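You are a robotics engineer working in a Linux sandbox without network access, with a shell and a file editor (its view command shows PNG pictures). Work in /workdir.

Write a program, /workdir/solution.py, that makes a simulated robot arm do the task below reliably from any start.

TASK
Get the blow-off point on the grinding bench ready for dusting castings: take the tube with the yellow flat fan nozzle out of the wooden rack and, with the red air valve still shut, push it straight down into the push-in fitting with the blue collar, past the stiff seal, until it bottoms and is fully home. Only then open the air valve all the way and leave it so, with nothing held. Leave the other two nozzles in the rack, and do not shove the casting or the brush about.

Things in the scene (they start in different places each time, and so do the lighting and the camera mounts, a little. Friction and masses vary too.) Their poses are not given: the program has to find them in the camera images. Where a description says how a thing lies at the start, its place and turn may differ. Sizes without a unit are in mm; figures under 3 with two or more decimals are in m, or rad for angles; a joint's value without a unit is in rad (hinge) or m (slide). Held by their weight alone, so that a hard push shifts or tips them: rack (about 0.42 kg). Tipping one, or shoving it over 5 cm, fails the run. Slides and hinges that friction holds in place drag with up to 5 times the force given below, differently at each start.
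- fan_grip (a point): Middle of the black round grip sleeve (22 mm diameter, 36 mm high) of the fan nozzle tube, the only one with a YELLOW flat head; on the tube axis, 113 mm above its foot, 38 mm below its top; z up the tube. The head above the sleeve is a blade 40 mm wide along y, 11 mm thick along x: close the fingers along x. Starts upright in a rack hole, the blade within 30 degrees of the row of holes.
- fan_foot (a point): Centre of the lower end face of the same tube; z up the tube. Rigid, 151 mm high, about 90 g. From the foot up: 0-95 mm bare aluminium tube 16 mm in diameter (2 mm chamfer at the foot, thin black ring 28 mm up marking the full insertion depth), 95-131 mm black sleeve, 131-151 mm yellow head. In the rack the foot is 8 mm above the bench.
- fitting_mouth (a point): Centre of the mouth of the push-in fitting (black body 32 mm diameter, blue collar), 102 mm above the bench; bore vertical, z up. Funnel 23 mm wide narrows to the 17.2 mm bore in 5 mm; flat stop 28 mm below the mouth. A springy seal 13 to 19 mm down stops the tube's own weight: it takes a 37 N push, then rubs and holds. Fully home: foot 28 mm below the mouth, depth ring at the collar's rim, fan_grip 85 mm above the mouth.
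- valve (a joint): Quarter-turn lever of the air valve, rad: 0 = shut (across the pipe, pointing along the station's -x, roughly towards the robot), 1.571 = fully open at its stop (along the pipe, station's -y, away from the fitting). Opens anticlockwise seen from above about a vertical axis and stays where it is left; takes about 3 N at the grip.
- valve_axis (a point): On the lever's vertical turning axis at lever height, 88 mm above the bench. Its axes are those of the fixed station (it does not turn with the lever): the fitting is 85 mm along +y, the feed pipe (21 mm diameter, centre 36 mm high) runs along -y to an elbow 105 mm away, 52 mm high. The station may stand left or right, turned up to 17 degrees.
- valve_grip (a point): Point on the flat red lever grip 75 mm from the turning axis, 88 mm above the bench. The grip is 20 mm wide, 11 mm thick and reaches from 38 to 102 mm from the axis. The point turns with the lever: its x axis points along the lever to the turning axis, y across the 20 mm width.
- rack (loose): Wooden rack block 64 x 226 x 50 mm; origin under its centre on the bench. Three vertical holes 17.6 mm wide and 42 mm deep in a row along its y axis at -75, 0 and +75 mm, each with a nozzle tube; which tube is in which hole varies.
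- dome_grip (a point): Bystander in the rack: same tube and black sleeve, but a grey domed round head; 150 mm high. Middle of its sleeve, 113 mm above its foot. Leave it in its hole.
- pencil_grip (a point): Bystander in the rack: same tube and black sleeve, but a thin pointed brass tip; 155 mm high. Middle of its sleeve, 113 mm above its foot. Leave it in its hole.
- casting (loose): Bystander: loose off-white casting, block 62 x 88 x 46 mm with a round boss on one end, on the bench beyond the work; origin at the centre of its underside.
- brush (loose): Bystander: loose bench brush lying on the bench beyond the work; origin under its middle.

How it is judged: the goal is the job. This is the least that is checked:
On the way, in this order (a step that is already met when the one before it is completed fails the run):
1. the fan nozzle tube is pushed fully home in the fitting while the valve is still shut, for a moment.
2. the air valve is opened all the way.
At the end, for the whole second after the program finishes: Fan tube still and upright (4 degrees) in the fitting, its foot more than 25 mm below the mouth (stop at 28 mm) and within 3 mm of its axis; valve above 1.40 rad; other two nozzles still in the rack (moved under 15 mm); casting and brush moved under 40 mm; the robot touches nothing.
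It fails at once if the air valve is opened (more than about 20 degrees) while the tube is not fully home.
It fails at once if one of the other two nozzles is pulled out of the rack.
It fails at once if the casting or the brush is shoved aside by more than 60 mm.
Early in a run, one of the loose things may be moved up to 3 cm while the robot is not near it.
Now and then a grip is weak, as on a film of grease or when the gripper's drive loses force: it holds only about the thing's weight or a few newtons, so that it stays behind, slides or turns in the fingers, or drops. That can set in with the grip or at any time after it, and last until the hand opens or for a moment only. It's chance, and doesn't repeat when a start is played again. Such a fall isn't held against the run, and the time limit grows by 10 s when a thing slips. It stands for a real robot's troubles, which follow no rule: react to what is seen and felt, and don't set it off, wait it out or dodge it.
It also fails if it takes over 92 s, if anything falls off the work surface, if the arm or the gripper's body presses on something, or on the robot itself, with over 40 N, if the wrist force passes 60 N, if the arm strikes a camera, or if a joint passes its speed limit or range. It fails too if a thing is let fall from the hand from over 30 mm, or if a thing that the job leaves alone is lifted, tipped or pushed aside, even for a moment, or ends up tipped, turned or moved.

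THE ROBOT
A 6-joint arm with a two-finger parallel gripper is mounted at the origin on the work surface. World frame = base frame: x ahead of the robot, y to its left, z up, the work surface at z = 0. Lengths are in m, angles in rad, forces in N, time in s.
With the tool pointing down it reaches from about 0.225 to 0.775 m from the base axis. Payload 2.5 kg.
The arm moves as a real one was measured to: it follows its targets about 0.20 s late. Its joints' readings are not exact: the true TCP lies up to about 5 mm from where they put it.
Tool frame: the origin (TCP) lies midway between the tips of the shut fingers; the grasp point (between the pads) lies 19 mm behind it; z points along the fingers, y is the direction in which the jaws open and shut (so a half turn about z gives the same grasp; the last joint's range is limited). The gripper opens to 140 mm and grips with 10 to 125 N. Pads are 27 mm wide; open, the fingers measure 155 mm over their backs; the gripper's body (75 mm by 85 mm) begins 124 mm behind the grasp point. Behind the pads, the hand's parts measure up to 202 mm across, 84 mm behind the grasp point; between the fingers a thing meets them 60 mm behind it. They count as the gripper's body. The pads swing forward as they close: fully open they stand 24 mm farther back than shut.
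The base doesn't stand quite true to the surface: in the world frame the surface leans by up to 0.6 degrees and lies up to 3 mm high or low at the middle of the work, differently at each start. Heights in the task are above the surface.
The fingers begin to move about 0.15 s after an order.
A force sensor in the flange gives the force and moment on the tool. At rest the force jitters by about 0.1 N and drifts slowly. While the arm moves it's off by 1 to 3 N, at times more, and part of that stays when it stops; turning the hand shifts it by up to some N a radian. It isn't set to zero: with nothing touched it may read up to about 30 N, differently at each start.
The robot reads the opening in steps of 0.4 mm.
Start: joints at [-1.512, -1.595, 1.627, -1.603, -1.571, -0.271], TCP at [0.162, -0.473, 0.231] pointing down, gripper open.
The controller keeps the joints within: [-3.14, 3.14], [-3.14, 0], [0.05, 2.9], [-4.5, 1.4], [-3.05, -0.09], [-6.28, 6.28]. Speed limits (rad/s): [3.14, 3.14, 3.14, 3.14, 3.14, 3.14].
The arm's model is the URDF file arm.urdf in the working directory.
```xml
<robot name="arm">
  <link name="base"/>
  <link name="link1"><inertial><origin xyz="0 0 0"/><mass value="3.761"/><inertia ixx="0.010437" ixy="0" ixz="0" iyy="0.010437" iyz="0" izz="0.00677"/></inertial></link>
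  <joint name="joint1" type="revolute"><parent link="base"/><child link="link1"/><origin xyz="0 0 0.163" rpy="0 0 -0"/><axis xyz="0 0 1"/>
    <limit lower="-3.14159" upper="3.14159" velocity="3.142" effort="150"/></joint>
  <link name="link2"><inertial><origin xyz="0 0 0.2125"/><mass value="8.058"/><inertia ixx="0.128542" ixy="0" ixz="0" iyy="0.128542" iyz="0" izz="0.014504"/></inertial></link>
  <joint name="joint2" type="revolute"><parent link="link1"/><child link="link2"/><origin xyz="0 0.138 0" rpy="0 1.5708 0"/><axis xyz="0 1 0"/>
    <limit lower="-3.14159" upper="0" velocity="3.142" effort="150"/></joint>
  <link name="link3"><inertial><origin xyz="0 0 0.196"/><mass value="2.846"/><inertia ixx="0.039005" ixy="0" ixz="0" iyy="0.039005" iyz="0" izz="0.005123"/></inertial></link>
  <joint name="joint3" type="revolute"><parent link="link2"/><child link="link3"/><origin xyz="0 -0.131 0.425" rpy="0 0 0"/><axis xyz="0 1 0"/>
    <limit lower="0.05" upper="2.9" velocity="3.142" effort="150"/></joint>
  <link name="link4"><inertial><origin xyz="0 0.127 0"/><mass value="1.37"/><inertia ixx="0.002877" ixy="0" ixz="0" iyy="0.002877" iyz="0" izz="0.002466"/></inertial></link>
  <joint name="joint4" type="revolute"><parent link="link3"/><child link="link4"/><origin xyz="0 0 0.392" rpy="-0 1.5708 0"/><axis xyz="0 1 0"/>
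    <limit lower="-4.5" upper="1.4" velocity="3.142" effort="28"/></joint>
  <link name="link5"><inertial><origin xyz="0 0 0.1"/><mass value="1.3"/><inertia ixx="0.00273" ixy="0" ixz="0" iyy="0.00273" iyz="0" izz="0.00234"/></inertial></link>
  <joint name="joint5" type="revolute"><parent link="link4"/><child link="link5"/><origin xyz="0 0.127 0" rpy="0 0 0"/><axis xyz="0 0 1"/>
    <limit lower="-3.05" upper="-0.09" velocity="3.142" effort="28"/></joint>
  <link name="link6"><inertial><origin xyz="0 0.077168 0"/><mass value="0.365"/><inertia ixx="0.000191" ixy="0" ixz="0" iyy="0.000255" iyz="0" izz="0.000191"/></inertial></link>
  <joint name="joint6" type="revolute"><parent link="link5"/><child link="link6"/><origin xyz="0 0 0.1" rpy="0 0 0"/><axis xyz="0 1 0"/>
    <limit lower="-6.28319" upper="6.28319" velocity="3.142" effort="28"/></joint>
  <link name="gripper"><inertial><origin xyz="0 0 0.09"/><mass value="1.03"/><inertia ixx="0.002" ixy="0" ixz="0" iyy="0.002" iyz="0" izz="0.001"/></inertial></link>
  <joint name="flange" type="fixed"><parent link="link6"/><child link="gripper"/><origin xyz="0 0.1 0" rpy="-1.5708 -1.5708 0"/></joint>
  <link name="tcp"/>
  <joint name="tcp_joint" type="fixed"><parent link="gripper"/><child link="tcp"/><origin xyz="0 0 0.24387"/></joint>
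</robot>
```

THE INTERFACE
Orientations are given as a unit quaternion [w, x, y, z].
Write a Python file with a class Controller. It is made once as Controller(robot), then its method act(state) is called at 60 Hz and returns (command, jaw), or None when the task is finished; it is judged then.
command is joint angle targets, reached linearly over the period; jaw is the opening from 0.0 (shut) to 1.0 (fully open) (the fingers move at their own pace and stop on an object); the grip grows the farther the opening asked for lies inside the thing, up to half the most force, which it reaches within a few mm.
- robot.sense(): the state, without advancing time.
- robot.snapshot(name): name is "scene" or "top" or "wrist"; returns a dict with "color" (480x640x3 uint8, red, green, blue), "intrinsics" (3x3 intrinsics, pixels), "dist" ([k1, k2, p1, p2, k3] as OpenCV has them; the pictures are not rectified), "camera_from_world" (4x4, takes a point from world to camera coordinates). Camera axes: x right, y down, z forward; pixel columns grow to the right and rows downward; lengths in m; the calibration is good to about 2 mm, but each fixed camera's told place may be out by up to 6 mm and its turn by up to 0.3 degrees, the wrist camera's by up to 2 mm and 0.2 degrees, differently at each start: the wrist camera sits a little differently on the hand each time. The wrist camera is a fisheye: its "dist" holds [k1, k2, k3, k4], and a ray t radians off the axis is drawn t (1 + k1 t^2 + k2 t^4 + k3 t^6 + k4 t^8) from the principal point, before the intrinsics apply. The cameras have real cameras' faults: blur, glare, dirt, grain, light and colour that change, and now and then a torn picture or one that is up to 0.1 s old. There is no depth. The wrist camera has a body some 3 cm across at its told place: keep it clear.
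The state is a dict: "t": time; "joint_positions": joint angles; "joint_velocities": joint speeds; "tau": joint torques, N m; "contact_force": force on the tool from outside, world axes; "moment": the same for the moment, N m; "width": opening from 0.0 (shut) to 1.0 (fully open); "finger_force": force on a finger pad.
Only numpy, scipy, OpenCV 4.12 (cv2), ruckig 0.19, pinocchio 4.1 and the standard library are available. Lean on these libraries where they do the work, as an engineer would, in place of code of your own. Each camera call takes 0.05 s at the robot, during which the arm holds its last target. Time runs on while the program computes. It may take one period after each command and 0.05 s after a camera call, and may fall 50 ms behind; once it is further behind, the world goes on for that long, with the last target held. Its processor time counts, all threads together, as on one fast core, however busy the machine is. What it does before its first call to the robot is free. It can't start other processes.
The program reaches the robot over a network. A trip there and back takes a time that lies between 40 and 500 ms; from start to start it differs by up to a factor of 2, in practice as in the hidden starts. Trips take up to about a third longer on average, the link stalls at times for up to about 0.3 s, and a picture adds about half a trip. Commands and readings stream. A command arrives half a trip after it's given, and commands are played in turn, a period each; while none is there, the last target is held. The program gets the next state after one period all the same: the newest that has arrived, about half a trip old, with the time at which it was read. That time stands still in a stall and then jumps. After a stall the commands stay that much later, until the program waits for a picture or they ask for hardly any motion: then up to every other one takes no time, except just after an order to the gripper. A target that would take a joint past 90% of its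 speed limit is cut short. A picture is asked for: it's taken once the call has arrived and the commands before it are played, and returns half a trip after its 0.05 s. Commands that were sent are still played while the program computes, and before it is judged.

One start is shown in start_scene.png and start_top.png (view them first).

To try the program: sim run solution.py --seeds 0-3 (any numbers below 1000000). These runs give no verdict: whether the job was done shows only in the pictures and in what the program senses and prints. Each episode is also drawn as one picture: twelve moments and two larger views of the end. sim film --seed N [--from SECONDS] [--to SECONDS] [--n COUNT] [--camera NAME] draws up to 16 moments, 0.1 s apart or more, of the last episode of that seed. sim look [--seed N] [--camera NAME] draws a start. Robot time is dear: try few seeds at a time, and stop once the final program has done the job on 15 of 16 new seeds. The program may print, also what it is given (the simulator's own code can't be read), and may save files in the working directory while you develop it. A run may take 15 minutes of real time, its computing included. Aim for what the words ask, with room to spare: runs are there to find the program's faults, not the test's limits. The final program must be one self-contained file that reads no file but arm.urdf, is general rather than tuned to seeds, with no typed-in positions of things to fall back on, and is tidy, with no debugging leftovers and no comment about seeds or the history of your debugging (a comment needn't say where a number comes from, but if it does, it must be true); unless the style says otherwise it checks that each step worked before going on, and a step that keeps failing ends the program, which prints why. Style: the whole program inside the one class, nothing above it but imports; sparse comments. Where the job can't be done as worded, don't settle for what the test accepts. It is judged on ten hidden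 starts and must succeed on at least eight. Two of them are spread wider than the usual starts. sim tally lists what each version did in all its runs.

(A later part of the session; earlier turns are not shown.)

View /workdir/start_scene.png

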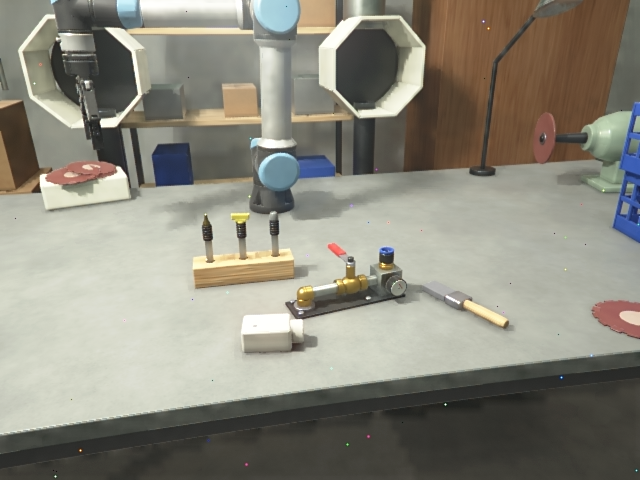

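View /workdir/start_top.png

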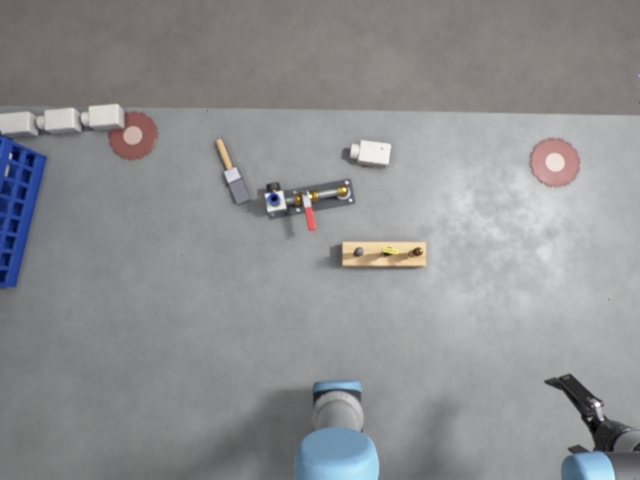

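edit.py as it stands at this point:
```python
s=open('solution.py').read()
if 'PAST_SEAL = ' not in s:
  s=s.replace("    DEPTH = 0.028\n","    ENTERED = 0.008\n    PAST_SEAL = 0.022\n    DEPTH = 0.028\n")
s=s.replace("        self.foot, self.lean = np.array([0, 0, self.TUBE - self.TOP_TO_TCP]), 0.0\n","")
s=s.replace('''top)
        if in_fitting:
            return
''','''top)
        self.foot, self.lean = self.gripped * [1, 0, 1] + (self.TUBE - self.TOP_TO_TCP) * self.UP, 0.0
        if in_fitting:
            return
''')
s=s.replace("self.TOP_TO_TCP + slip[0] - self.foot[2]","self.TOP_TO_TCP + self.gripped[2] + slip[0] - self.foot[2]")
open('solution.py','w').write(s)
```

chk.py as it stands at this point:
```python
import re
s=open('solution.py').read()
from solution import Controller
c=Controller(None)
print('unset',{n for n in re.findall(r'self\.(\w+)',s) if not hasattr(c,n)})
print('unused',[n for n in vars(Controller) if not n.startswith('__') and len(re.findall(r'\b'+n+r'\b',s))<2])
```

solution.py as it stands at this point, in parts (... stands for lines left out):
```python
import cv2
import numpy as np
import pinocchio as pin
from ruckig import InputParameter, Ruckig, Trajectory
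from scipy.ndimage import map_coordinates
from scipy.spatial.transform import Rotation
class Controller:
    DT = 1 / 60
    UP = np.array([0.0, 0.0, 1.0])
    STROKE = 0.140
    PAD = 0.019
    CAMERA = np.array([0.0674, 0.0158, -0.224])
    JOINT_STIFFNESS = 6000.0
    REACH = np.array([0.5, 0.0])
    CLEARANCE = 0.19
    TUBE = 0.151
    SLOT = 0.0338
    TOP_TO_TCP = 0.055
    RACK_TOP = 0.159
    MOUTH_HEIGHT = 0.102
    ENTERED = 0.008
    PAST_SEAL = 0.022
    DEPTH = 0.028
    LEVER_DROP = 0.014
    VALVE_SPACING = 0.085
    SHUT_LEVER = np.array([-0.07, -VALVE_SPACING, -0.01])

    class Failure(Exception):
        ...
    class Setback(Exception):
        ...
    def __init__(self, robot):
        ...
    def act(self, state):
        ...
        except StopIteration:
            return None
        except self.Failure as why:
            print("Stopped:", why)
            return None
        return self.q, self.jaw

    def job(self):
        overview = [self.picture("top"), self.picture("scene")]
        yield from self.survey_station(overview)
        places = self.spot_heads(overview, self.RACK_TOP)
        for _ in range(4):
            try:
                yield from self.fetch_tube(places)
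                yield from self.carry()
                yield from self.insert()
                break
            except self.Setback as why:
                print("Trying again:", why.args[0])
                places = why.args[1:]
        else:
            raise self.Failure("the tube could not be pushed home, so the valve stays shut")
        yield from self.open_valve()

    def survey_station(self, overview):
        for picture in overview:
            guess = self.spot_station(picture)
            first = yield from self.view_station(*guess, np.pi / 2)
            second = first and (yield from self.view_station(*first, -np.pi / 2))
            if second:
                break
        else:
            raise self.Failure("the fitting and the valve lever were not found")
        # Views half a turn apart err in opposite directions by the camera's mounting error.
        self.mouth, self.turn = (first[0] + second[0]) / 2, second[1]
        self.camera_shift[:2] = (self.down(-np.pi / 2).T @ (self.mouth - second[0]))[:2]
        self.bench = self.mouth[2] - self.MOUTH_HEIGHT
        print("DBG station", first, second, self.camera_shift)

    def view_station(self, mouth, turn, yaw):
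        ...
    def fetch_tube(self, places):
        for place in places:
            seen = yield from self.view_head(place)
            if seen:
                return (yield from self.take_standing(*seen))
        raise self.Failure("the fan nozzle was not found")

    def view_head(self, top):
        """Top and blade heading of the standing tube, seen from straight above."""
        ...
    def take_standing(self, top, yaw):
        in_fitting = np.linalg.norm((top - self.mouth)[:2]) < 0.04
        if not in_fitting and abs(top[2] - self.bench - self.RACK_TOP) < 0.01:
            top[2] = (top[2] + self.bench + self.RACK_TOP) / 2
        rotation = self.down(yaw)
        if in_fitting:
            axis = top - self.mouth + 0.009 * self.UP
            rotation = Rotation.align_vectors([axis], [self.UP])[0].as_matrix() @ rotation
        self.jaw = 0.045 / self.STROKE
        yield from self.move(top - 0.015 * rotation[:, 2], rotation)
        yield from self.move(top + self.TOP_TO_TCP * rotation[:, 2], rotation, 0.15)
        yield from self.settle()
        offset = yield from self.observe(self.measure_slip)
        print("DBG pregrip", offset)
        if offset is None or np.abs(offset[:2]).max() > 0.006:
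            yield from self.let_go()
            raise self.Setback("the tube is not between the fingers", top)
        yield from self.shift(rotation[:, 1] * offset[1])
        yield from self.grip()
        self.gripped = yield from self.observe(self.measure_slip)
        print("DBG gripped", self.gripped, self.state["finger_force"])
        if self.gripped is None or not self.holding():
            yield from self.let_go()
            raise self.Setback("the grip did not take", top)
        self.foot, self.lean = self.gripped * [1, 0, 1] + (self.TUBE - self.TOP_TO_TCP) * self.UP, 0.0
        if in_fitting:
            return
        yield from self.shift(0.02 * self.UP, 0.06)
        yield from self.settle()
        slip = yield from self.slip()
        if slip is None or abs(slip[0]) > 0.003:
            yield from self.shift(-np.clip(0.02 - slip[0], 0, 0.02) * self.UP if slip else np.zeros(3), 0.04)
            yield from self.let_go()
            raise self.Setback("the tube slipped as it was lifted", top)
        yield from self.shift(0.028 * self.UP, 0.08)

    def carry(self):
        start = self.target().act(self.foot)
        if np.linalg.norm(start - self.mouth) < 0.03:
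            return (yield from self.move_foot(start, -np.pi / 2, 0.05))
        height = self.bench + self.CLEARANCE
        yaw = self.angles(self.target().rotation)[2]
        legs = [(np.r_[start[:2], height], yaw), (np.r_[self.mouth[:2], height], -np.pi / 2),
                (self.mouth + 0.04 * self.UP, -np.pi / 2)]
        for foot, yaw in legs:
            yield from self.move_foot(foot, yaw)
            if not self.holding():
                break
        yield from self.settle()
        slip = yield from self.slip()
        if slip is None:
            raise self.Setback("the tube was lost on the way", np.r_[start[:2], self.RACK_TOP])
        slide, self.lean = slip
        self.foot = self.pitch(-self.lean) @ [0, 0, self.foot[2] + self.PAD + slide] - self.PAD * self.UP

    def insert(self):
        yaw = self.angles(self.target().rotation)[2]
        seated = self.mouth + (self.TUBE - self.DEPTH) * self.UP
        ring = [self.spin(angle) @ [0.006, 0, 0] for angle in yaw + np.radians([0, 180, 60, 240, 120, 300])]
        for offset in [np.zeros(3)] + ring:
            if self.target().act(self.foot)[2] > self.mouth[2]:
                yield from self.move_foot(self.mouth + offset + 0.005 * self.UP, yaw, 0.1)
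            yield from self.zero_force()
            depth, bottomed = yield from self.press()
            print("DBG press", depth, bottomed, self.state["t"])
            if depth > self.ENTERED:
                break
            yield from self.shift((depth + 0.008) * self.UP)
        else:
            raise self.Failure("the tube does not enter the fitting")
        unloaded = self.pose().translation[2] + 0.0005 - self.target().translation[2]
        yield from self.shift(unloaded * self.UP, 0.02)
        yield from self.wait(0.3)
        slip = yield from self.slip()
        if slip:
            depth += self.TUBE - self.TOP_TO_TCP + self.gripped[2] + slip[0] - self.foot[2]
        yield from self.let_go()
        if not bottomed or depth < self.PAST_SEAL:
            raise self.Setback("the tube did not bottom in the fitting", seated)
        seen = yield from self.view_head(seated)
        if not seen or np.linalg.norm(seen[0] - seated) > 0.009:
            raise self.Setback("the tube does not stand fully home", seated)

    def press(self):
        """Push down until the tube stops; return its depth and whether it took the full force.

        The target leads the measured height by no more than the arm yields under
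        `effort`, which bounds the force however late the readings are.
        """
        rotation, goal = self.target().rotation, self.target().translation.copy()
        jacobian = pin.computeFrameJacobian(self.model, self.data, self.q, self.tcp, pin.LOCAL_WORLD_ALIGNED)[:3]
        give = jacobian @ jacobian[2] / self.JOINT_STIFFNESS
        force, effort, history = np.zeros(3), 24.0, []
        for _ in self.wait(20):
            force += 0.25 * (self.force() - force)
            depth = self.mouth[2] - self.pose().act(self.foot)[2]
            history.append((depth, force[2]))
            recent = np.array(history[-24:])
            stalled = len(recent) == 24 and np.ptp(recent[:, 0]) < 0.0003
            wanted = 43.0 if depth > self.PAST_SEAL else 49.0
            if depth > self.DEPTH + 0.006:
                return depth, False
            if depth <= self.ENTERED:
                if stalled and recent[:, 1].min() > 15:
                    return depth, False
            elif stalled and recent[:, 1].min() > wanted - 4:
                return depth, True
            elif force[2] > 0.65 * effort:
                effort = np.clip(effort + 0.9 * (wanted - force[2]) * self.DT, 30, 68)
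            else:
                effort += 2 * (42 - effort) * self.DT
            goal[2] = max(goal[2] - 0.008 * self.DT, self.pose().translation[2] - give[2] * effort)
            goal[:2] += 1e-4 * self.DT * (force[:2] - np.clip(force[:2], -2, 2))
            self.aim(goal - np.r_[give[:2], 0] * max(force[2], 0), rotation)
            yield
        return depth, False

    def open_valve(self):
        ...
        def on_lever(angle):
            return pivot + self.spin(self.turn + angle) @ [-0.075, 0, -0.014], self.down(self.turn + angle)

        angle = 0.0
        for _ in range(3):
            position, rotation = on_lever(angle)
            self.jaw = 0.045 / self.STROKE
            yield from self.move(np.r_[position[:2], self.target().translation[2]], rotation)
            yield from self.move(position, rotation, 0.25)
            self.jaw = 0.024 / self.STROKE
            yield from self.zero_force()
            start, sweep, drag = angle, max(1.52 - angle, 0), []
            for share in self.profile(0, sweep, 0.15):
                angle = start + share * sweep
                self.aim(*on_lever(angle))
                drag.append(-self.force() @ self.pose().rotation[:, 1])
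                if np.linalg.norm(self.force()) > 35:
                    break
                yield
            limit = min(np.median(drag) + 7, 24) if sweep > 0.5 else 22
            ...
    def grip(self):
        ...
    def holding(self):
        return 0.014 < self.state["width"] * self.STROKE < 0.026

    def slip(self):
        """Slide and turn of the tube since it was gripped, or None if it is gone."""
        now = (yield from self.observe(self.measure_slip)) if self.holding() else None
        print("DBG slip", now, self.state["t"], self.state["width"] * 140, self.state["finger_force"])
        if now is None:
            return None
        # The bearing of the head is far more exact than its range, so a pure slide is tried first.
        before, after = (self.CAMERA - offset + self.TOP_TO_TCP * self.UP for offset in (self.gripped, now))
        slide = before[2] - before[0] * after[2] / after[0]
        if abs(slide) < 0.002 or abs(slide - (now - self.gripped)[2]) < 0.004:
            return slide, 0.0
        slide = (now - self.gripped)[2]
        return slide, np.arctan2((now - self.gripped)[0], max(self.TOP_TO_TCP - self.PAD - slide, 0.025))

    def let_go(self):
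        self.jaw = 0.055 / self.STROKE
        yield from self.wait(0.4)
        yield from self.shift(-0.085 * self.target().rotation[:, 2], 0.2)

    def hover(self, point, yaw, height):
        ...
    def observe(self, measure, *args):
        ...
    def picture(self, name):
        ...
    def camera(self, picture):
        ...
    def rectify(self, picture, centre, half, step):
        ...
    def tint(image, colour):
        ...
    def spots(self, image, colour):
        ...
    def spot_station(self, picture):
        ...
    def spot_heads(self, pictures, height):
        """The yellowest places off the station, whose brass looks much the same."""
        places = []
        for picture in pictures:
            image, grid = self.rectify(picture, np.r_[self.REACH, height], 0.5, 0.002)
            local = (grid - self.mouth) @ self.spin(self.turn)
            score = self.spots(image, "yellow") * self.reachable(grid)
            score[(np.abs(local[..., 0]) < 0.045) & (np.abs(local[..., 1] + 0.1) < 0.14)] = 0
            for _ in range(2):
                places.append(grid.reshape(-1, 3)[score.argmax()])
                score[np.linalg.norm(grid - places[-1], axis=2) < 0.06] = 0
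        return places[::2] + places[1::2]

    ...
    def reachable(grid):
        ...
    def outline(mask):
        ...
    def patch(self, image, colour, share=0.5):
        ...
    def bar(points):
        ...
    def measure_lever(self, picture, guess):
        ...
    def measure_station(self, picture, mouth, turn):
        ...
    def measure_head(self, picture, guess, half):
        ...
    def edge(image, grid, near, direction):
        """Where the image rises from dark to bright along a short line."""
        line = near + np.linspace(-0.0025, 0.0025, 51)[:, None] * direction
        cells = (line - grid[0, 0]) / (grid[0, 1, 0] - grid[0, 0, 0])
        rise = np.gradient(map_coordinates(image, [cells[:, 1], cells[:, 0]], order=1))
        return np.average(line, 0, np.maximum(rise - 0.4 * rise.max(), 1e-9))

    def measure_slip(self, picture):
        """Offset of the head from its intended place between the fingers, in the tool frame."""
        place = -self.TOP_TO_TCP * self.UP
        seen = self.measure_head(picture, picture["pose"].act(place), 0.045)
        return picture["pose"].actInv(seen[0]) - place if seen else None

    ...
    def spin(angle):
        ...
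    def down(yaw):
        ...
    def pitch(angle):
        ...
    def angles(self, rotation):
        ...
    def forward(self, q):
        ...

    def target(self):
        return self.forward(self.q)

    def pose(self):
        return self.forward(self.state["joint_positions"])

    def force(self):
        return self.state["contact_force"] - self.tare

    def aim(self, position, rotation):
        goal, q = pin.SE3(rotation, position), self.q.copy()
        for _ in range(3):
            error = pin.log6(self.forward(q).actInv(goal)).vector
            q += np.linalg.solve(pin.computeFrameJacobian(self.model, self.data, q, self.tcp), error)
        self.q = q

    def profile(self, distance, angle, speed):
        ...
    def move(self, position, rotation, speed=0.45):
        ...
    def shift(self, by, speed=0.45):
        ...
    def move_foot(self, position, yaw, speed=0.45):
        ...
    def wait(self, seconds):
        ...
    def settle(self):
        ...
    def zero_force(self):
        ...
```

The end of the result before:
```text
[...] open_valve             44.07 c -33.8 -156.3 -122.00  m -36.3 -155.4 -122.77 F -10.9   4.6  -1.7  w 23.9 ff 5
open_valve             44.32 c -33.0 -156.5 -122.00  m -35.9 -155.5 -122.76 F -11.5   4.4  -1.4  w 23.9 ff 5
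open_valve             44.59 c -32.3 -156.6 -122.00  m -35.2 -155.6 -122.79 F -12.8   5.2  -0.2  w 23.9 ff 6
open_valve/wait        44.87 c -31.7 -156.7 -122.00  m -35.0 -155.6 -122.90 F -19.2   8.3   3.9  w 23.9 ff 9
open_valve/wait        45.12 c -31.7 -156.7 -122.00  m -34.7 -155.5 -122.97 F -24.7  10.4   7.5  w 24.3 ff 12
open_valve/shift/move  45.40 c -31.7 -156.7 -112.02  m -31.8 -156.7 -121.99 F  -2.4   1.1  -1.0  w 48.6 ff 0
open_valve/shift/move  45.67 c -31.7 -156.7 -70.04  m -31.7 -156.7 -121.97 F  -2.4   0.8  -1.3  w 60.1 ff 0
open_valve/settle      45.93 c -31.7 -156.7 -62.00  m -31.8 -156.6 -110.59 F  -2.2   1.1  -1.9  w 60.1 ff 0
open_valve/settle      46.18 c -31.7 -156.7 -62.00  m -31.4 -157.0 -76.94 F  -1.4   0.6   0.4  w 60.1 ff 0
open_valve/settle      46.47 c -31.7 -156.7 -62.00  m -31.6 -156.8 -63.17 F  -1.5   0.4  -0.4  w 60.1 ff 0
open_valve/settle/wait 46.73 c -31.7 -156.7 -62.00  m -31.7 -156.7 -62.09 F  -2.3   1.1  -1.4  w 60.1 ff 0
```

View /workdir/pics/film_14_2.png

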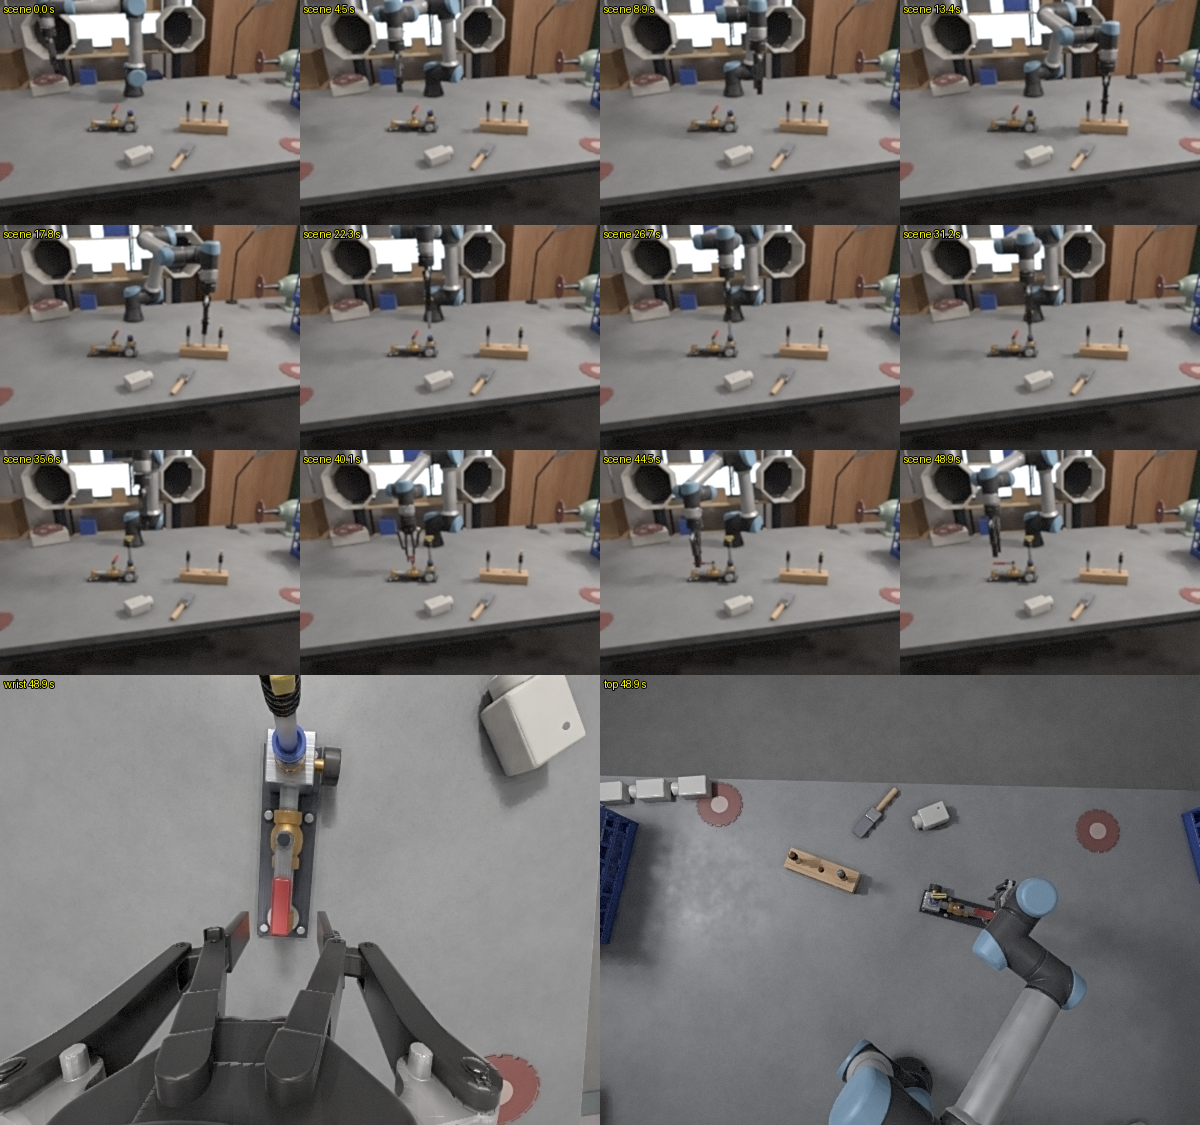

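```bash
cd /workdir; cat > edit.py <<'E'
s=open('solution.py').read()
s=s.replace('''        unloaded = self.pose().translation[2] + 0.0005 - self.target().translation[2]
        yield from self.shift(unloaded * self.UP, 0.02)
''','''        yield from self.move(self.pose().translation, self.target().rotation, 0.02)
''')
s=s.replace("np.median(drag) + 7","np.median(drag) + 6")
open('solution.py','w').write(s)
E
python3 edit.py; cat solution.py devtail.py > dev.py; sim run dev.py --seeds 4-11 | grep -v -e "DBG station" -e drawn -e printed
```

```text
seed 4: ran (48.44 s, 0.12 s of it while the program computed)
  peaks (forces smoothed over 0.04 s; joint_speed as a share of its limit): {'wrist_N': 45.72, 'joint_speed': 0.67}
    ID fd3a
    DBG head [0.578 0.158 0.159] (array([0.5784, 0.1617, 0.1551]), -1.5707963267948966)
    DBG pregrip [-0.0003  0.0007 -0.0012]
    DBG gripped [-0.0003  0.0012 -0.0011] 60.78419387340546
    DBG slip [-0.0003  0.0013 -0.0012] 17.9667 19.502000000000002 60.844778046011925
    DBG slip [-0.0001  0.0013 -0.0015] 22.6833 19.502000000000002 60.85363782942295
    DBG press 0.027966707590674017 True 30.4583
    DBG slip [-0.0001  0.0013 -0.0017] 31.85 19.502000000000002 61.83570943772793
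    DBG head [ 0.6108 -0.027   0.2221] (array([ 0.6106, -0.0285,  0.2227]), -1.571147900605756)
    DBG valve 1.6246666666666552 8.795184039418789
    Done: tube fully home, valve seen at 1.56 rad
seed 5: ran (45.88 s, 0.12 s of it while the program computed)
  peaks (forces smoothed over 0.04 s; joint_speed as a share of its limit): {'wrist_N': 45.12, 'joint_speed': 0.64}
    ID 8074
    DBG head [ 0.6   -0.13   0.159] (array([ 0.601 , -0.1335,  0.1511]), -2.1569051617262676)
    DBG pregrip [-0.0007  0.0003 -0.0008]
    DBG gripped [-0.0007  0.0011 -0.0007] 60.828426852822304
    DBG slip [-0.0006  0.0011 -0.0008] 16.675 19.104 60.856903195381165
    DBG slip [-0.0005  0.0012 -0.0012] 21.4917 19.104 60.85979551076889
    DBG press 0.025795245841725684 True 28.1667
    DBG slip [-0.0009  0.0011 -0.0005] 29.3917 19.104 61.82926498353481
    DBG head [0.5862 0.2568 0.2194] (array([0.5854, 0.2578, 0.2208]), -1.5676911061686456)
    DBG valve 1.6439999999999864 4.906152180164948
    Done: tube fully home, valve seen at 1.58 rad
seed 6: ran (50.37 s, 0.12 s of it while the program computed)
  peaks (forces smoothed over 0.04 s; joint_speed as a share of its limit): {'wrist_N': 44.43, 'joint_speed': 0.7}
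    ID bcd9
    DBG head [0.592 0.202 0.159] (array([0.5934, 0.2077, 0.1581]), -1.7514593447208762)
    DBG pregrip [-0.0006  0.0005 -0.002 ]
    DBG gripped [-0.0007  0.001  -0.0018] 60.83662088960409
    DBG slip [-0.0007  0.001  -0.0016] 18.6083 19.104 60.85404731333256
    DBG slip [-0.0003  0.0011 -0.0027] 23.4417 19.104 60.87143428623676
    DBG press 0.025430529776235472 True 31.7333
    DBG slip [-0.0004  0.0011 -0.0024] 33.0917 19.104 61.84040565043688
    DBG head [0.504  0.0128 0.2227] (array([0.5052, 0.013 , 0.2246]), -1.5694342054787978)
    DBG valve 1.64133333333332 11.227136933876142
    Done: tube fully home, valve seen at 1.57 rad
seed 7: ran (51.82 s, 0.12 s of it while the program computed)
  peaks (forces smoothed over 0.04 s; joint_speed as a share of its limit): {'wrist_N': 46.09, 'joint_speed': 0.62}
    ID 524a
    DBG head [ 0.606 -0.26   0.159] (array([ 0.6049, -0.2653,  0.1526]), -1.8052356631445026)
    DBG pregrip [-0.      0.0007 -0.0018]
    DBG gripped [-0.0002  0.0017 -0.001 ] 60.89231640100479
    DBG slip [-0.0001  0.0018 -0.0013] 19.9083 19.104 60.87873637676239
    DBG slip [ 0.      0.0017 -0.0015] 25.8167 19.104 60.85832208395004
    DBG press 0.02463083377995591 True 33.5083
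    DBG slip [-0.0006  0.0017 -0.001 ] 34.9833 19.104 61.96859881281853
    DBG head [0.4203 0.4131 0.2223] (array([0.419 , 0.4131, 0.2256]), -1.5729416485773045)
    DBG valve 1.6219999999999888 6.257331676842694
    Done: tube fully home, valve seen at 1.57 rad
seed 8: ran (45.59 s, 0.05 s of it while the program computed)
  peaks (forces smoothed over 0.04 s; joint_speed as a share of its limit): {'wrist_N': 44.56, 'joint_speed': 0.66}
    ID 8c70
    DBG head [0.49  0.18  0.159] (array([0.4877, 0.1858, 0.1519]), -1.9756159463640075)
    DBG pregrip [-0.0013 -0.     -0.0012]
    DBG gripped [-0.0012  0.0004 -0.0013] 60.792500108946115
    DBG slip [-0.0011  0.0005 -0.0013] 16.3667 19.502000000000002 60.86044484283775
    DBG slip [-0.0006  0.0006 -0.0025] 20.85 19.502000000000002 60.87467219098471
    DBG press 0.029322869925574285 True 28.2417
    DBG slip [-0.0001  0.0007 -0.0038] 29.45 19.502000000000002 61.67631156044081
    DBG head [0.6245 0.0275 0.2205] (array([0.6252, 0.0281, 0.2203]), -1.5788759225922213)
    DBG valve 1.6319999999999877 7.290161450661727
    Done: tube fully home, valve seen at 1.57 rad
seed 9: ran (51.76 s, 0.12 s of it while the program computed)
  peaks (forces smoothed over 0.04 s; joint_speed as a share of its limit): {'wrist_N': 44.73, 'joint_speed': 0.62}
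    ID bf42
    DBG head [ 0.662 -0.24   0.159] (array([ 0.6561, -0.245 ,  0.1548]), -2.21949408719175)
    DBG pregrip [-0.0014  0.0004 -0.0005]
    DBG gripped [-0.0014  0.001  -0.0004] 60.84180794656277
    DBG slip [-0.0014  0.001  -0.0003] 19.5917 19.104 60.8588994294405
    DBG slip [-0.001   0.0011 -0.0013] 25.45 19.104 60.87039090692997
    DBG press 0.029089023115388024 True 33.25
    DBG slip [-0.0011  0.0011 -0.001 ] 34.65 19.104 61.77438475191593
    DBG head [0.4649 0.4483 0.22  ] (array([0.4638, 0.4501, 0.2212]), -1.5662513838407777)
    DBG valve 1.634666666666654 10.883037222785457
    Done: tube fully home, valve seen at 1.58 rad
seed 10: ran (50.7 s, 0.12 s of it while the program computed)
  peaks (forces smoothed over 0.04 s; joint_speed as a share of its limit): {'wrist_N': 45.02, 'joint_speed': 0.68}
    ID 16be
    DBG head [0.494 0.11  0.159] (array([0.4924, 0.1156, 0.154 ]), -1.6826861762099896)
    DBG pregrip [-0.0006  0.0005 -0.0026]
    DBG gripped [-0.0006  0.001  -0.0025] 60.75943272560835
    DBG slip [-0.0004  0.0011 -0.0029] 18.7833 19.502000000000002 60.82823071628809
    DBG slip [-0.0002  0.0012 -0.0033] 23.675 19.502000000000002 60.845746994018555
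    DBG press 0.027609973603213933 True 32.125
    DBG slip [-0.0002  0.0012 -0.0034] 33.5333 19.502000000000002 61.79446958005428
    DBG head [ 0.551  -0.1242  0.2201] (array([ 0.55  , -0.1249,  0.2204]), -1.570934813362094)
    DBG valve 1.6419999999999866 7.009017769562651
    Done: tube fully home, valve seen at 1.58 rad
seed 11: ran (46.92 s, 0.12 s of it while the program computed)
  peaks (forces smoothed over 0.04 s; joint_speed as a share of its limit): {'wrist_N': 44.42, 'joint_speed': 0.7}
    ID f647
    DBG head [0.506 0.24  0.159] (array([0.5106, 0.2446, 0.1493]), -1.6056021884417764)
    DBG pregrip [-0.0006  0.0001 -0.0002]
    DBG gripped [-0.0007  0.0004  0.0003] 60.78895948827267
    DBG slip [-0.0006  0.0004  0.0002] 17.225 19.104 60.850573405623436
    DBG slip [ 0.0006  0.0007 -0.0036] 22.2917 19.104 60.85809722542763
    DBG press 0.02795602780051981 True 29.825
    DBG slip [ 0.001   0.0008 -0.0042] 31.025 19.104 61.85846284031868
    DBG head [ 0.4953 -0.1861  0.218 ] (array([ 0.4965, -0.1856,  0.2162]), -1.570452649061121)
    DBG valve 1.6213333333333222 6.180418144272033
    Done: tube fully home, valve seen at 1.56 rad
8 run
```

```bash
cd /workdir; cp solution.py v1.py; cat > edit.py <<'E'
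s=open('solution.py').read()
def rep(a,b):
    global s
    assert s.count(a)==1,a
    s=s.replace(a,b)
def between(a,b,new):
    global s
    i=s.index(a);j=s.index(b,i);s=s[:i]+new+s[j:]
rep("PAST_SEAL = 0.022","PAST_SEAL = 0.021")
rep("CLEARANCE = 0.19","CLEARANCE = 0.195")
rep("    def job(self):\n","    def job(self):\n        self.parking = self.target().translation + 0.08 * self.UP\n")
rep("        yield from self.shift(rotation[:, 1] * offset[1])\n","")
rep('''take_standing(*seen))
''','''take_standing(*seen))
            seen = yield from self.view_lying(place)
            if seen:
                return (yield from self.take_lying(*seen))
''')
between("    def carry(self)","    def press(self)",'''    def view_lying(self, place):
        """Middle of the sleeve and foot-to-head direction of a fallen tube, from two views."""
        level = self.bench + 0.011
        guess, eyes, marks = np.r_[place[:2], level], [], []
        for side in (-0.07, 0.07):
            yield from self.hover(np.r_[guess[0] + side, guess[1], self.bench], -np.pi / 2, self.CLEARANCE)
            seen = yield from self.observe(self.measure_lying, guess)
            if not seen:
                return None
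            guess = seen[0]
            eyes.append(self.pose().act(self.CAMERA))
            marks.append(seen)
        sleeve, head = (self.triangulate(eyes, points) for points in zip(*marks))
        print("DBG lying", sleeve, head, level, marks)
        if max(sleeve[2], head[2]) < level + 0.01:
            sleeve[2], rise = level, 0.03
        elif head[2] > sleeve[2] + 0.003:
            rise = np.arcsin(np.clip((head[2] - level) / 0.14, 0, 1))
        else:
            rise = np.arctan2(head[2] - sleeve[2], 0.028)
        heading = np.arctan2(*(head - sleeve)[1::-1])
        return sleeve, (self.spin(heading) @ self.pitch(-rise))[:, 0]

    def take_lying(self, sleeve, axis):
        """Grip aslant from the head's side, so that the hand stays above the tube once it is upright."""
        yaw, rise = np.arctan2(-axis[1], -axis[0]), np.arcsin(axis[2])
        slant = max(0.55 - rise, 0)
        rotation = self.down(yaw) @ self.pitch(slant)
        position = sleeve - 0.008 * axis
        self.jaw = 0.048 / self.STROKE
        yield from self.move(np.r_[position[:2], self.bench + self.CLEARANCE], rotation)
        yield from self.move(position + 0.02 * self.UP, rotation, 0.2)
        yield from self.zero_force()
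        for _ in self.move(position - 0.005 * self.UP, rotation, 0.007):
            if np.linalg.norm(self.force()) > 5:
                break
            yield
        yield from self.wait(0.4)
        yield from self.move(self.pose().translation + 0.002 * self.UP, rotation)
        yield from self.grip()
        self.gripped, self.lean = None, slant + rise - np.pi / 2
        self.foot = self.target().actInv(sleeve - 0.113 * axis) * [1, 0, 1]
        if not self.holding():
            self.jaw = 0.048 / self.STROKE
            yield from self.wait(0.4)
        yield from self.move(np.r_[position[:2], self.bench + self.CLEARANCE + 0.02], rotation, 0.25)

    def carry(self):
        foot = self.target().act(self.foot)
        if np.linalg.norm(foot - self.mouth) < 0.035:
            return (yield from self.move_foot(foot, self.yaw(), 0.03))
        height, yaw = self.bench + self.CLEARANCE, -np.pi / 2
        if self.gripped is None:
            # Put the slanted hand on the side of the fitting where the wrist is at an easy reach.
            yaw = min(np.linspace(-3, 3, 25), key=lambda angle: 0.02 * abs(angle - self.yaw())
                      + abs(np.linalg.norm(self.mouth[:2] + 0.3 * self.spin(angle)[:2, 0]) - 0.5))
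        else:
            yield from self.move_foot(np.r_[foot[:2], height], self.yaw())
        yield from self.check_hold()
        yield from self.move_foot(np.r_[self.mouth[:2], height], yaw)
        yield from self.check_hold()

    def check_hold(self):
        """Allow for any slip of the tube in the fingers, or look for it if it fell."""
        yield from self.settle()
        slip = yield from self.slip()
        if not self.holding():
            yield from self.move(self.parking, self.down(-np.pi / 2))
            yield from self.settle()
            places = self.spot_heads([self.picture("top"), self.picture("scene")], 0.03)
            seated = self.mouth + (self.TUBE - self.DEPTH) * self.UP
            places.insert(0 if np.linalg.norm((places[0] - seated)[:2]) < 0.12 else 1, seated)
            raise self.Setback("the tube is not in the hand", *places)
        if slip:
            slide, self.lean = slip
            length = self.TUBE - self.TOP_TO_TCP + self.gripped[2] + self.PAD + slide
            self.foot = self.pitch(-self.lean) @ (length * self.UP) + [self.gripped[0], 0, -self.PAD]

    def insert(self):
        yaw = self.yaw()
        seated = self.mouth + (self.TUBE - self.DEPTH) * self.UP
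        ring = [self.spin(angle) @ [0.007, 0, 0] for angle in yaw + np.radians([0, 180, 60, 240, 120, 300])]
        for offset in [np.zeros(3)] + ring:
            if self.target().act(self.foot)[2] > self.mouth[2]:
                yield from self.move_foot(self.mouth + offset + 0.008 * self.UP, yaw, 0.15)
            yield from self.zero_force()
            depth, bottomed = yield from self.press()
            print("DBG press", depth, bottomed, self.state["t"])
            if depth > self.ENTERED:
                break
            yield from self.shift((max(depth, 0) + 0.008) * self.UP)
        else:
            raise self.Failure("the tube does not enter the fitting")
        yield from self.move(self.pose().translation, self.target().rotation, 0.02)
        yield from self.wait(0.3)
        slip = yield from self.slip()
        if slip:
            depth += self.TUBE - self.TOP_TO_TCP + self.gripped[2] + slip[0] - self.foot[2]
        yield from self.let_go()
        seen = yield from self.view_head(seated)
        if not seen:
            yield from self.look_for_tube()
        error = seen[0] - seated
        if not bottomed or (depth + self.DEPTH - error[2]) / 2 < self.PAST_SEAL or np.linalg.norm(error) > 0.01:
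            raise self.Setback("the tube is not fully home", seen[0])

''')
between('''            yield from self.move(self.parking''','''        if slip:
            slide,''','''            yield from self.look_for_tube()
''')
rep("    def insert(self):",'''    def look_for_tube(self):
        yield from self.move(self.parking, self.down(-np.pi / 2))
        yield from self.settle()
        spots = self.spot_heads([self.picture("top"), self.picture("scene")], 0.03)
        places = [np.r_[spot[:2], self.bench + self.RACK_TOP] for spot in spots]
        seated = self.mouth + (self.TUBE - self.DEPTH) * self.UP
        places.insert(0 if np.linalg.norm((places[0] - seated)[:2]) < 0.12 else 1, seated)
        raise self.Setback("the tube was lost", *places)

    def insert(self):''')
rep("return 0.014 < self","return 0.006 < self")
rep('or None if it is gone','or None if that cannot be seen')
rep("if self.holding() else None","if self.holding() and self.gripped is not None else None")
rep("self.shift(-0.085 * self.target().rotation[:, 2], 0.2)","self.shift(0.085 * np.r_[-self.target().rotation[:2, 2], 1], 0.2)")
rep("(np.abs(local[..., 0]) < 0.045)","(np.abs(local[..., 0]) < 0.035)")
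rep('''    def measure_slip(''','''    def measure_lying(self, picture, guess):
        """Middles of the black sleeve and of the yellow head next to it."""
        step = 0.001
        image, grid = self.rectify(picture, guess, 0.12, step)
        yellow = cv2.GaussianBlur(self.tint(image, "yellow"), (0, 0), 4)
        grey = cv2.GaussianBlur(image.max(2), (0, 0), 1)
        dark = cv2.GaussianBlur(np.maximum(0.7 - grey / (np.median(grey) + 1), 0), (0, 0), 5)
        fits = []
        for heading in np.radians(np.arange(0, 360, 10)):
            shift = self.spin(heading)[:2, 0] * 0.03 / step
            score = yellow ** 2 * cv2.warpAffine(dark, np.c_[np.eye(2), shift], dark.shape)
            fits.append((score.max(), score.argmax(), heading))
        score, index, heading = max(fits)
        local = (grid - grid.reshape(-1, 3)[index]) @ self.spin(heading)
        near = np.linalg.norm(local, axis=2) < 0.03
        head, _, span, _ = self.bar(grid[self.outline(near & (self.tint(image, "yellow") > 0.6 * yellow.flat[index])) > 0])
        near = (np.abs(local[..., 0] + 0.03) < 0.025) & (np.abs(local[..., 1]) < 0.018)
        sleeve, _, length, _ = self.bar(grid[self.outline(near & (grey < np.percentile(grey[near], [15, 85]).mean())) > 0])
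        print("DBG ml", score, span, length)
        return (sleeve, head) if score > 0.002 and 0.02 < span < 0.05 and 0.022 < length < 0.052 else None

    @staticmethod
    def triangulate(eyes, points):
        across = [pin.skew(point - eye) for eye, point in zip(eyes, points)]
        return np.linalg.lstsq(np.vstack(across), np.concatenate([a @ eye for a, eye in zip(across, eyes)]))[0]

    def measure_slip(''')
rep('''    def force(self)''','''    def yaw(self):
        return self.angles(self.target().rotation)[2]

    def force(self)''')
rep('''        self.q = q
''','''        inside = np.all((q > self.model.lowerPositionLimit) & (q < self.model.upperPositionLimit))
        if not inside or np.abs(q - self.q).max() > 0.1:
            raise self.Failure("the next move is out of the arm's reach")
        self.q = q
''')
open('solution.py','w').write(s)
E
python3 edit.py; python3 chk.py
cat > f_drop.py <<'E'
    n=0
    def fault(s,o):
        if s.where.startswith('carry/move') or s.n>=s.when(): s.n+=1
        if s.when()<=s.n<s.when()+30: return o[0],0.026/0.14
        return o
    def when(s): return 25+int(s.id,16)%110
E
cat solution.py devtail.py f_drop.py > devf.py; sim run devf.py --seeds 12-15 | grep -v -e "DBG station"  -e printed -e pregrip -e gripped
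```

```text
unset {'state', 'parking', 'gripped', 'bench', 'turn', 'foot', 'mouth', 'lean'}
unused []
seed 12: ran (61.44 s, 0.17 s of it while the program computed)
  peaks (forces smoothed over 0.04 s; joint_speed as a share of its limit): {'wrist_N': 45.96, 'joint_speed': 0.63}
    ID be66
    DBG head [ 0.436 -0.046  0.159] (array([ 0.4335, -0.0494,  0.1577]), -2.4677247456250866)
    DBG slip [-0.0004  0.0017 -0.0036] 16.25 19.9 41.088762106373906
    DBG slip None 18.4167 0.0 0.0
    Trying again: the tube was lost
    DBG head [ 0.436  -0.06    0.1569] (array([ 0.4338, -0.0496,  0.1578]), -2.4760344040382476)
    DBG slip [-0.0004  0.0017 -0.0038] 30.7083 20.695999999999998 21.853881776332855
    DBG slip [-0.0011  0.0015 -0.0014] 33.4917 20.695999999999998 21.85624122619629
    DBG slip [-0.0013  0.0015 -0.0009] 36.0917 20.695999999999998 21.85302883386612
    DBG press 0.03307195715035681 True 44.675
    DBG slip [-0.0019  0.0014 -0.0079] 45.8583 19.502000000000002 62.057740681229916
    DBG head [0.6537 0.2035 0.2229] (array([0.6556, 0.2031, 0.2218]), -1.571368619042267)
    DBG valve 1.6159999999999894 7.753439415782898
    Done: tube fully home, valve seen at 1.57 rad
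seed 13: stopped at 46.42 s: the arm or the gripper's body pressed on something with over 40 N (gripper body on valve_c2) (46.42 s, 0.22 s of it while the program computed)
  peaks (forces smoothed over 0.04 s; joint_speed as a share of its limit): {'wrist_N': 37.72, 'joint_speed': 0.63}
    ID c214
    DBG head [ 0.576 -0.304  0.159] (array([ 0.5769, -0.3008,  0.153 ]), -2.243645354700374)
    DBG slip [-0.0012  0.0009  0.0189] 16.925 21.492 6.558409407734871
    Trying again: the tube slipped as it was lifted
    DBG head [ 0.5769 -0.3008  0.1539] (array([ 0.5777, -0.3013,  0.1532]), -2.2445785705519525)
    DBG slip [-0.001   0.0009 -0.0007] 27.2333 19.104 60.88401898741722
    DBG slip [-0.001   0.0008 -0.0007] 29.95 19.104 60.89151721447706
    DBG slip None 32.4417 0.0 0.0
    Trying again: the tube was lost
    DBG head [0.494  0.118  0.1549] None
    DBG ml 0.049418435 0.02950502822017416 0.042684538723726226
    DBG ml 0.049618732 0.029447416538713047 0.042684538723726226
    DBG ml 0.049483538 0.030958623120406367 0.045526339744877076
    DBG ml 0.0494581 0.03152189713493301 0.04516854340870575
    DBG lying [0.4738 0.0848 0.0451] [0.477  0.1127 0.0254] 0.006894162488329806 [(array([0.4786, 0.0803, 0.0069]), array([0.4798, 0.1134, 0.0069])), (array([0.4664, 0.0862, 0.0069]), array([0.4733, 0.1133, 0.0069]))]
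seed 14: ran (74.95 s, 0.19 s of it while the program computed)
  peaks (forces smoothed over 0.04 s; joint_speed as a share of its limit): {'wrist_N': 45.35, 'joint_speed': 0.63}
    ID 7262
    DBG head [ 0.658 -0.126  0.159] (array([ 0.6573, -0.1315,  0.1544]), -1.0877373076946393)
    DBG slip [ 0.0009  0.002  -0.0068] 16.7167 19.502000000000002 60.84562160074711
    DBG slip None 19.975 0.0 0.0
    Trying again: the tube was lost
    DBG head [ 0.68   -0.146   0.1526] (array([ 0.6554, -0.1321,  0.1544]), -1.0483362897883248)
    DBG head [ 0.6554 -0.1321  0.1544] (array([ 0.6558, -0.1322,  0.1537]), -1.0467991302816069)
    DBG slip [-0.0004  0.0017  0.0159] 34.7917 21.492 6.498191133141518
    Trying again: the tube slipped as it was lifted
    DBG head [ 0.6558 -0.1322  0.1532] (array([ 0.6556, -0.132 ,  0.1539]), -1.0392933388643204)
    DBG slip [ 0.0011  0.002  -0.0069] 44.5083 19.502000000000002 60.878520011901855
    DBG slip [ 0.0011  0.002  -0.007 ] 47.3 19.502000000000002 60.89605428278446
    DBG slip [ 0.0004  0.0018 -0.0044] 50.35 19.502000000000002 60.85088364779949
    DBG press 0.024473230670725127 True 57.8917
    DBG slip [ 0.0002  0.0017 -0.004 ] 59.1083 19.502000000000002 61.90430425107479
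    DBG head [0.4606 0.3893 0.2186] (array([0.4606, 0.3901, 0.2187]), -1.565268628667192)
    DBG valve 1.6179999999999892 11.189656298356393
    Done: tube fully home, valve seen at 1.57 rad
seed 15: stopped at 92.01 s: out of time (92.01 s, 0.2 s of it while the program computed)
  peaks (forces smoothed over 0.04 s; joint_speed as a share of its limit): {'wrist_N': 33.06, 'joint_speed': 0.67}
    ID 9541
    DBG head [0.494 0.164 0.159] (array([0.4933, 0.1653, 0.1507]), -1.8797162023323808)
    DBG slip [-0.0003  0.001  -0.0053] 18.4417 19.502000000000002 60.8337027579546
    DBG slip [-0.0003  0.001  -0.0054] 21.4583 19.502000000000002 60.84510762244463
    DBG slip None 23.4833 0.0 0.0
    Trying again: the tube was lost
    DBG head [0.658  0.08   0.1501] None
    DBG ml 0.034355287 0.035697255778711204 0.047462235717644186
    DBG ml 0.034500517 0.03547035292134266 0.04770031602910774
    DBG ml 0.044756405 0.035737204399632364 0.04649273150534569
    DBG ml 0.04476949 0.03596100525611428 0.046909449196413794
    DBG lying [0.6332 0.094  0.0074] [0.6574 0.0788 0.0082] 0.0020528818594366567 [(array([0.6338, 0.0942, 0.0021]), array([0.6584, 0.0791, 0.0021])), (array([0.6323, 0.094 , 0.0021]), array([0.6567, 0.0781, 0.0021]))]
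    DBG slip None 48.6417 17.91 60.77884867787361
    DBG slip None 51.075 17.91 60.72452433407307
    DBG press -8.806244637864225e-05 False 55.7333
    DBG press -0.0002660826055752713 False 60.0833
    DBG press 0.027815802303717663 False 81.825
    DBG slip None 82.475 17.91 61.14398527890444
    DBG head [ 0.5308 -0.1139  0.2161] (array([ 0.5317, -0.1143,  0.2171]), -0.0905833994533789)
    Trying again: the tube is not fully home
    DBG head [ 0.5317 -0.1143  0.2171] (array([ 0.5318, -0.1144,  0.2184]), -0.0911595209381848)
seed 12 drawn, picture: /workdir/pics/film_26_12.png
seed 13 drawn, picture: /workdir/pics/film_26_13.png
seed 14 drawn, picture: /workdir/pics/film_26_14.png
seed 15 drawn, picture: /workdir/pics/film_26_15.png
4 run
```

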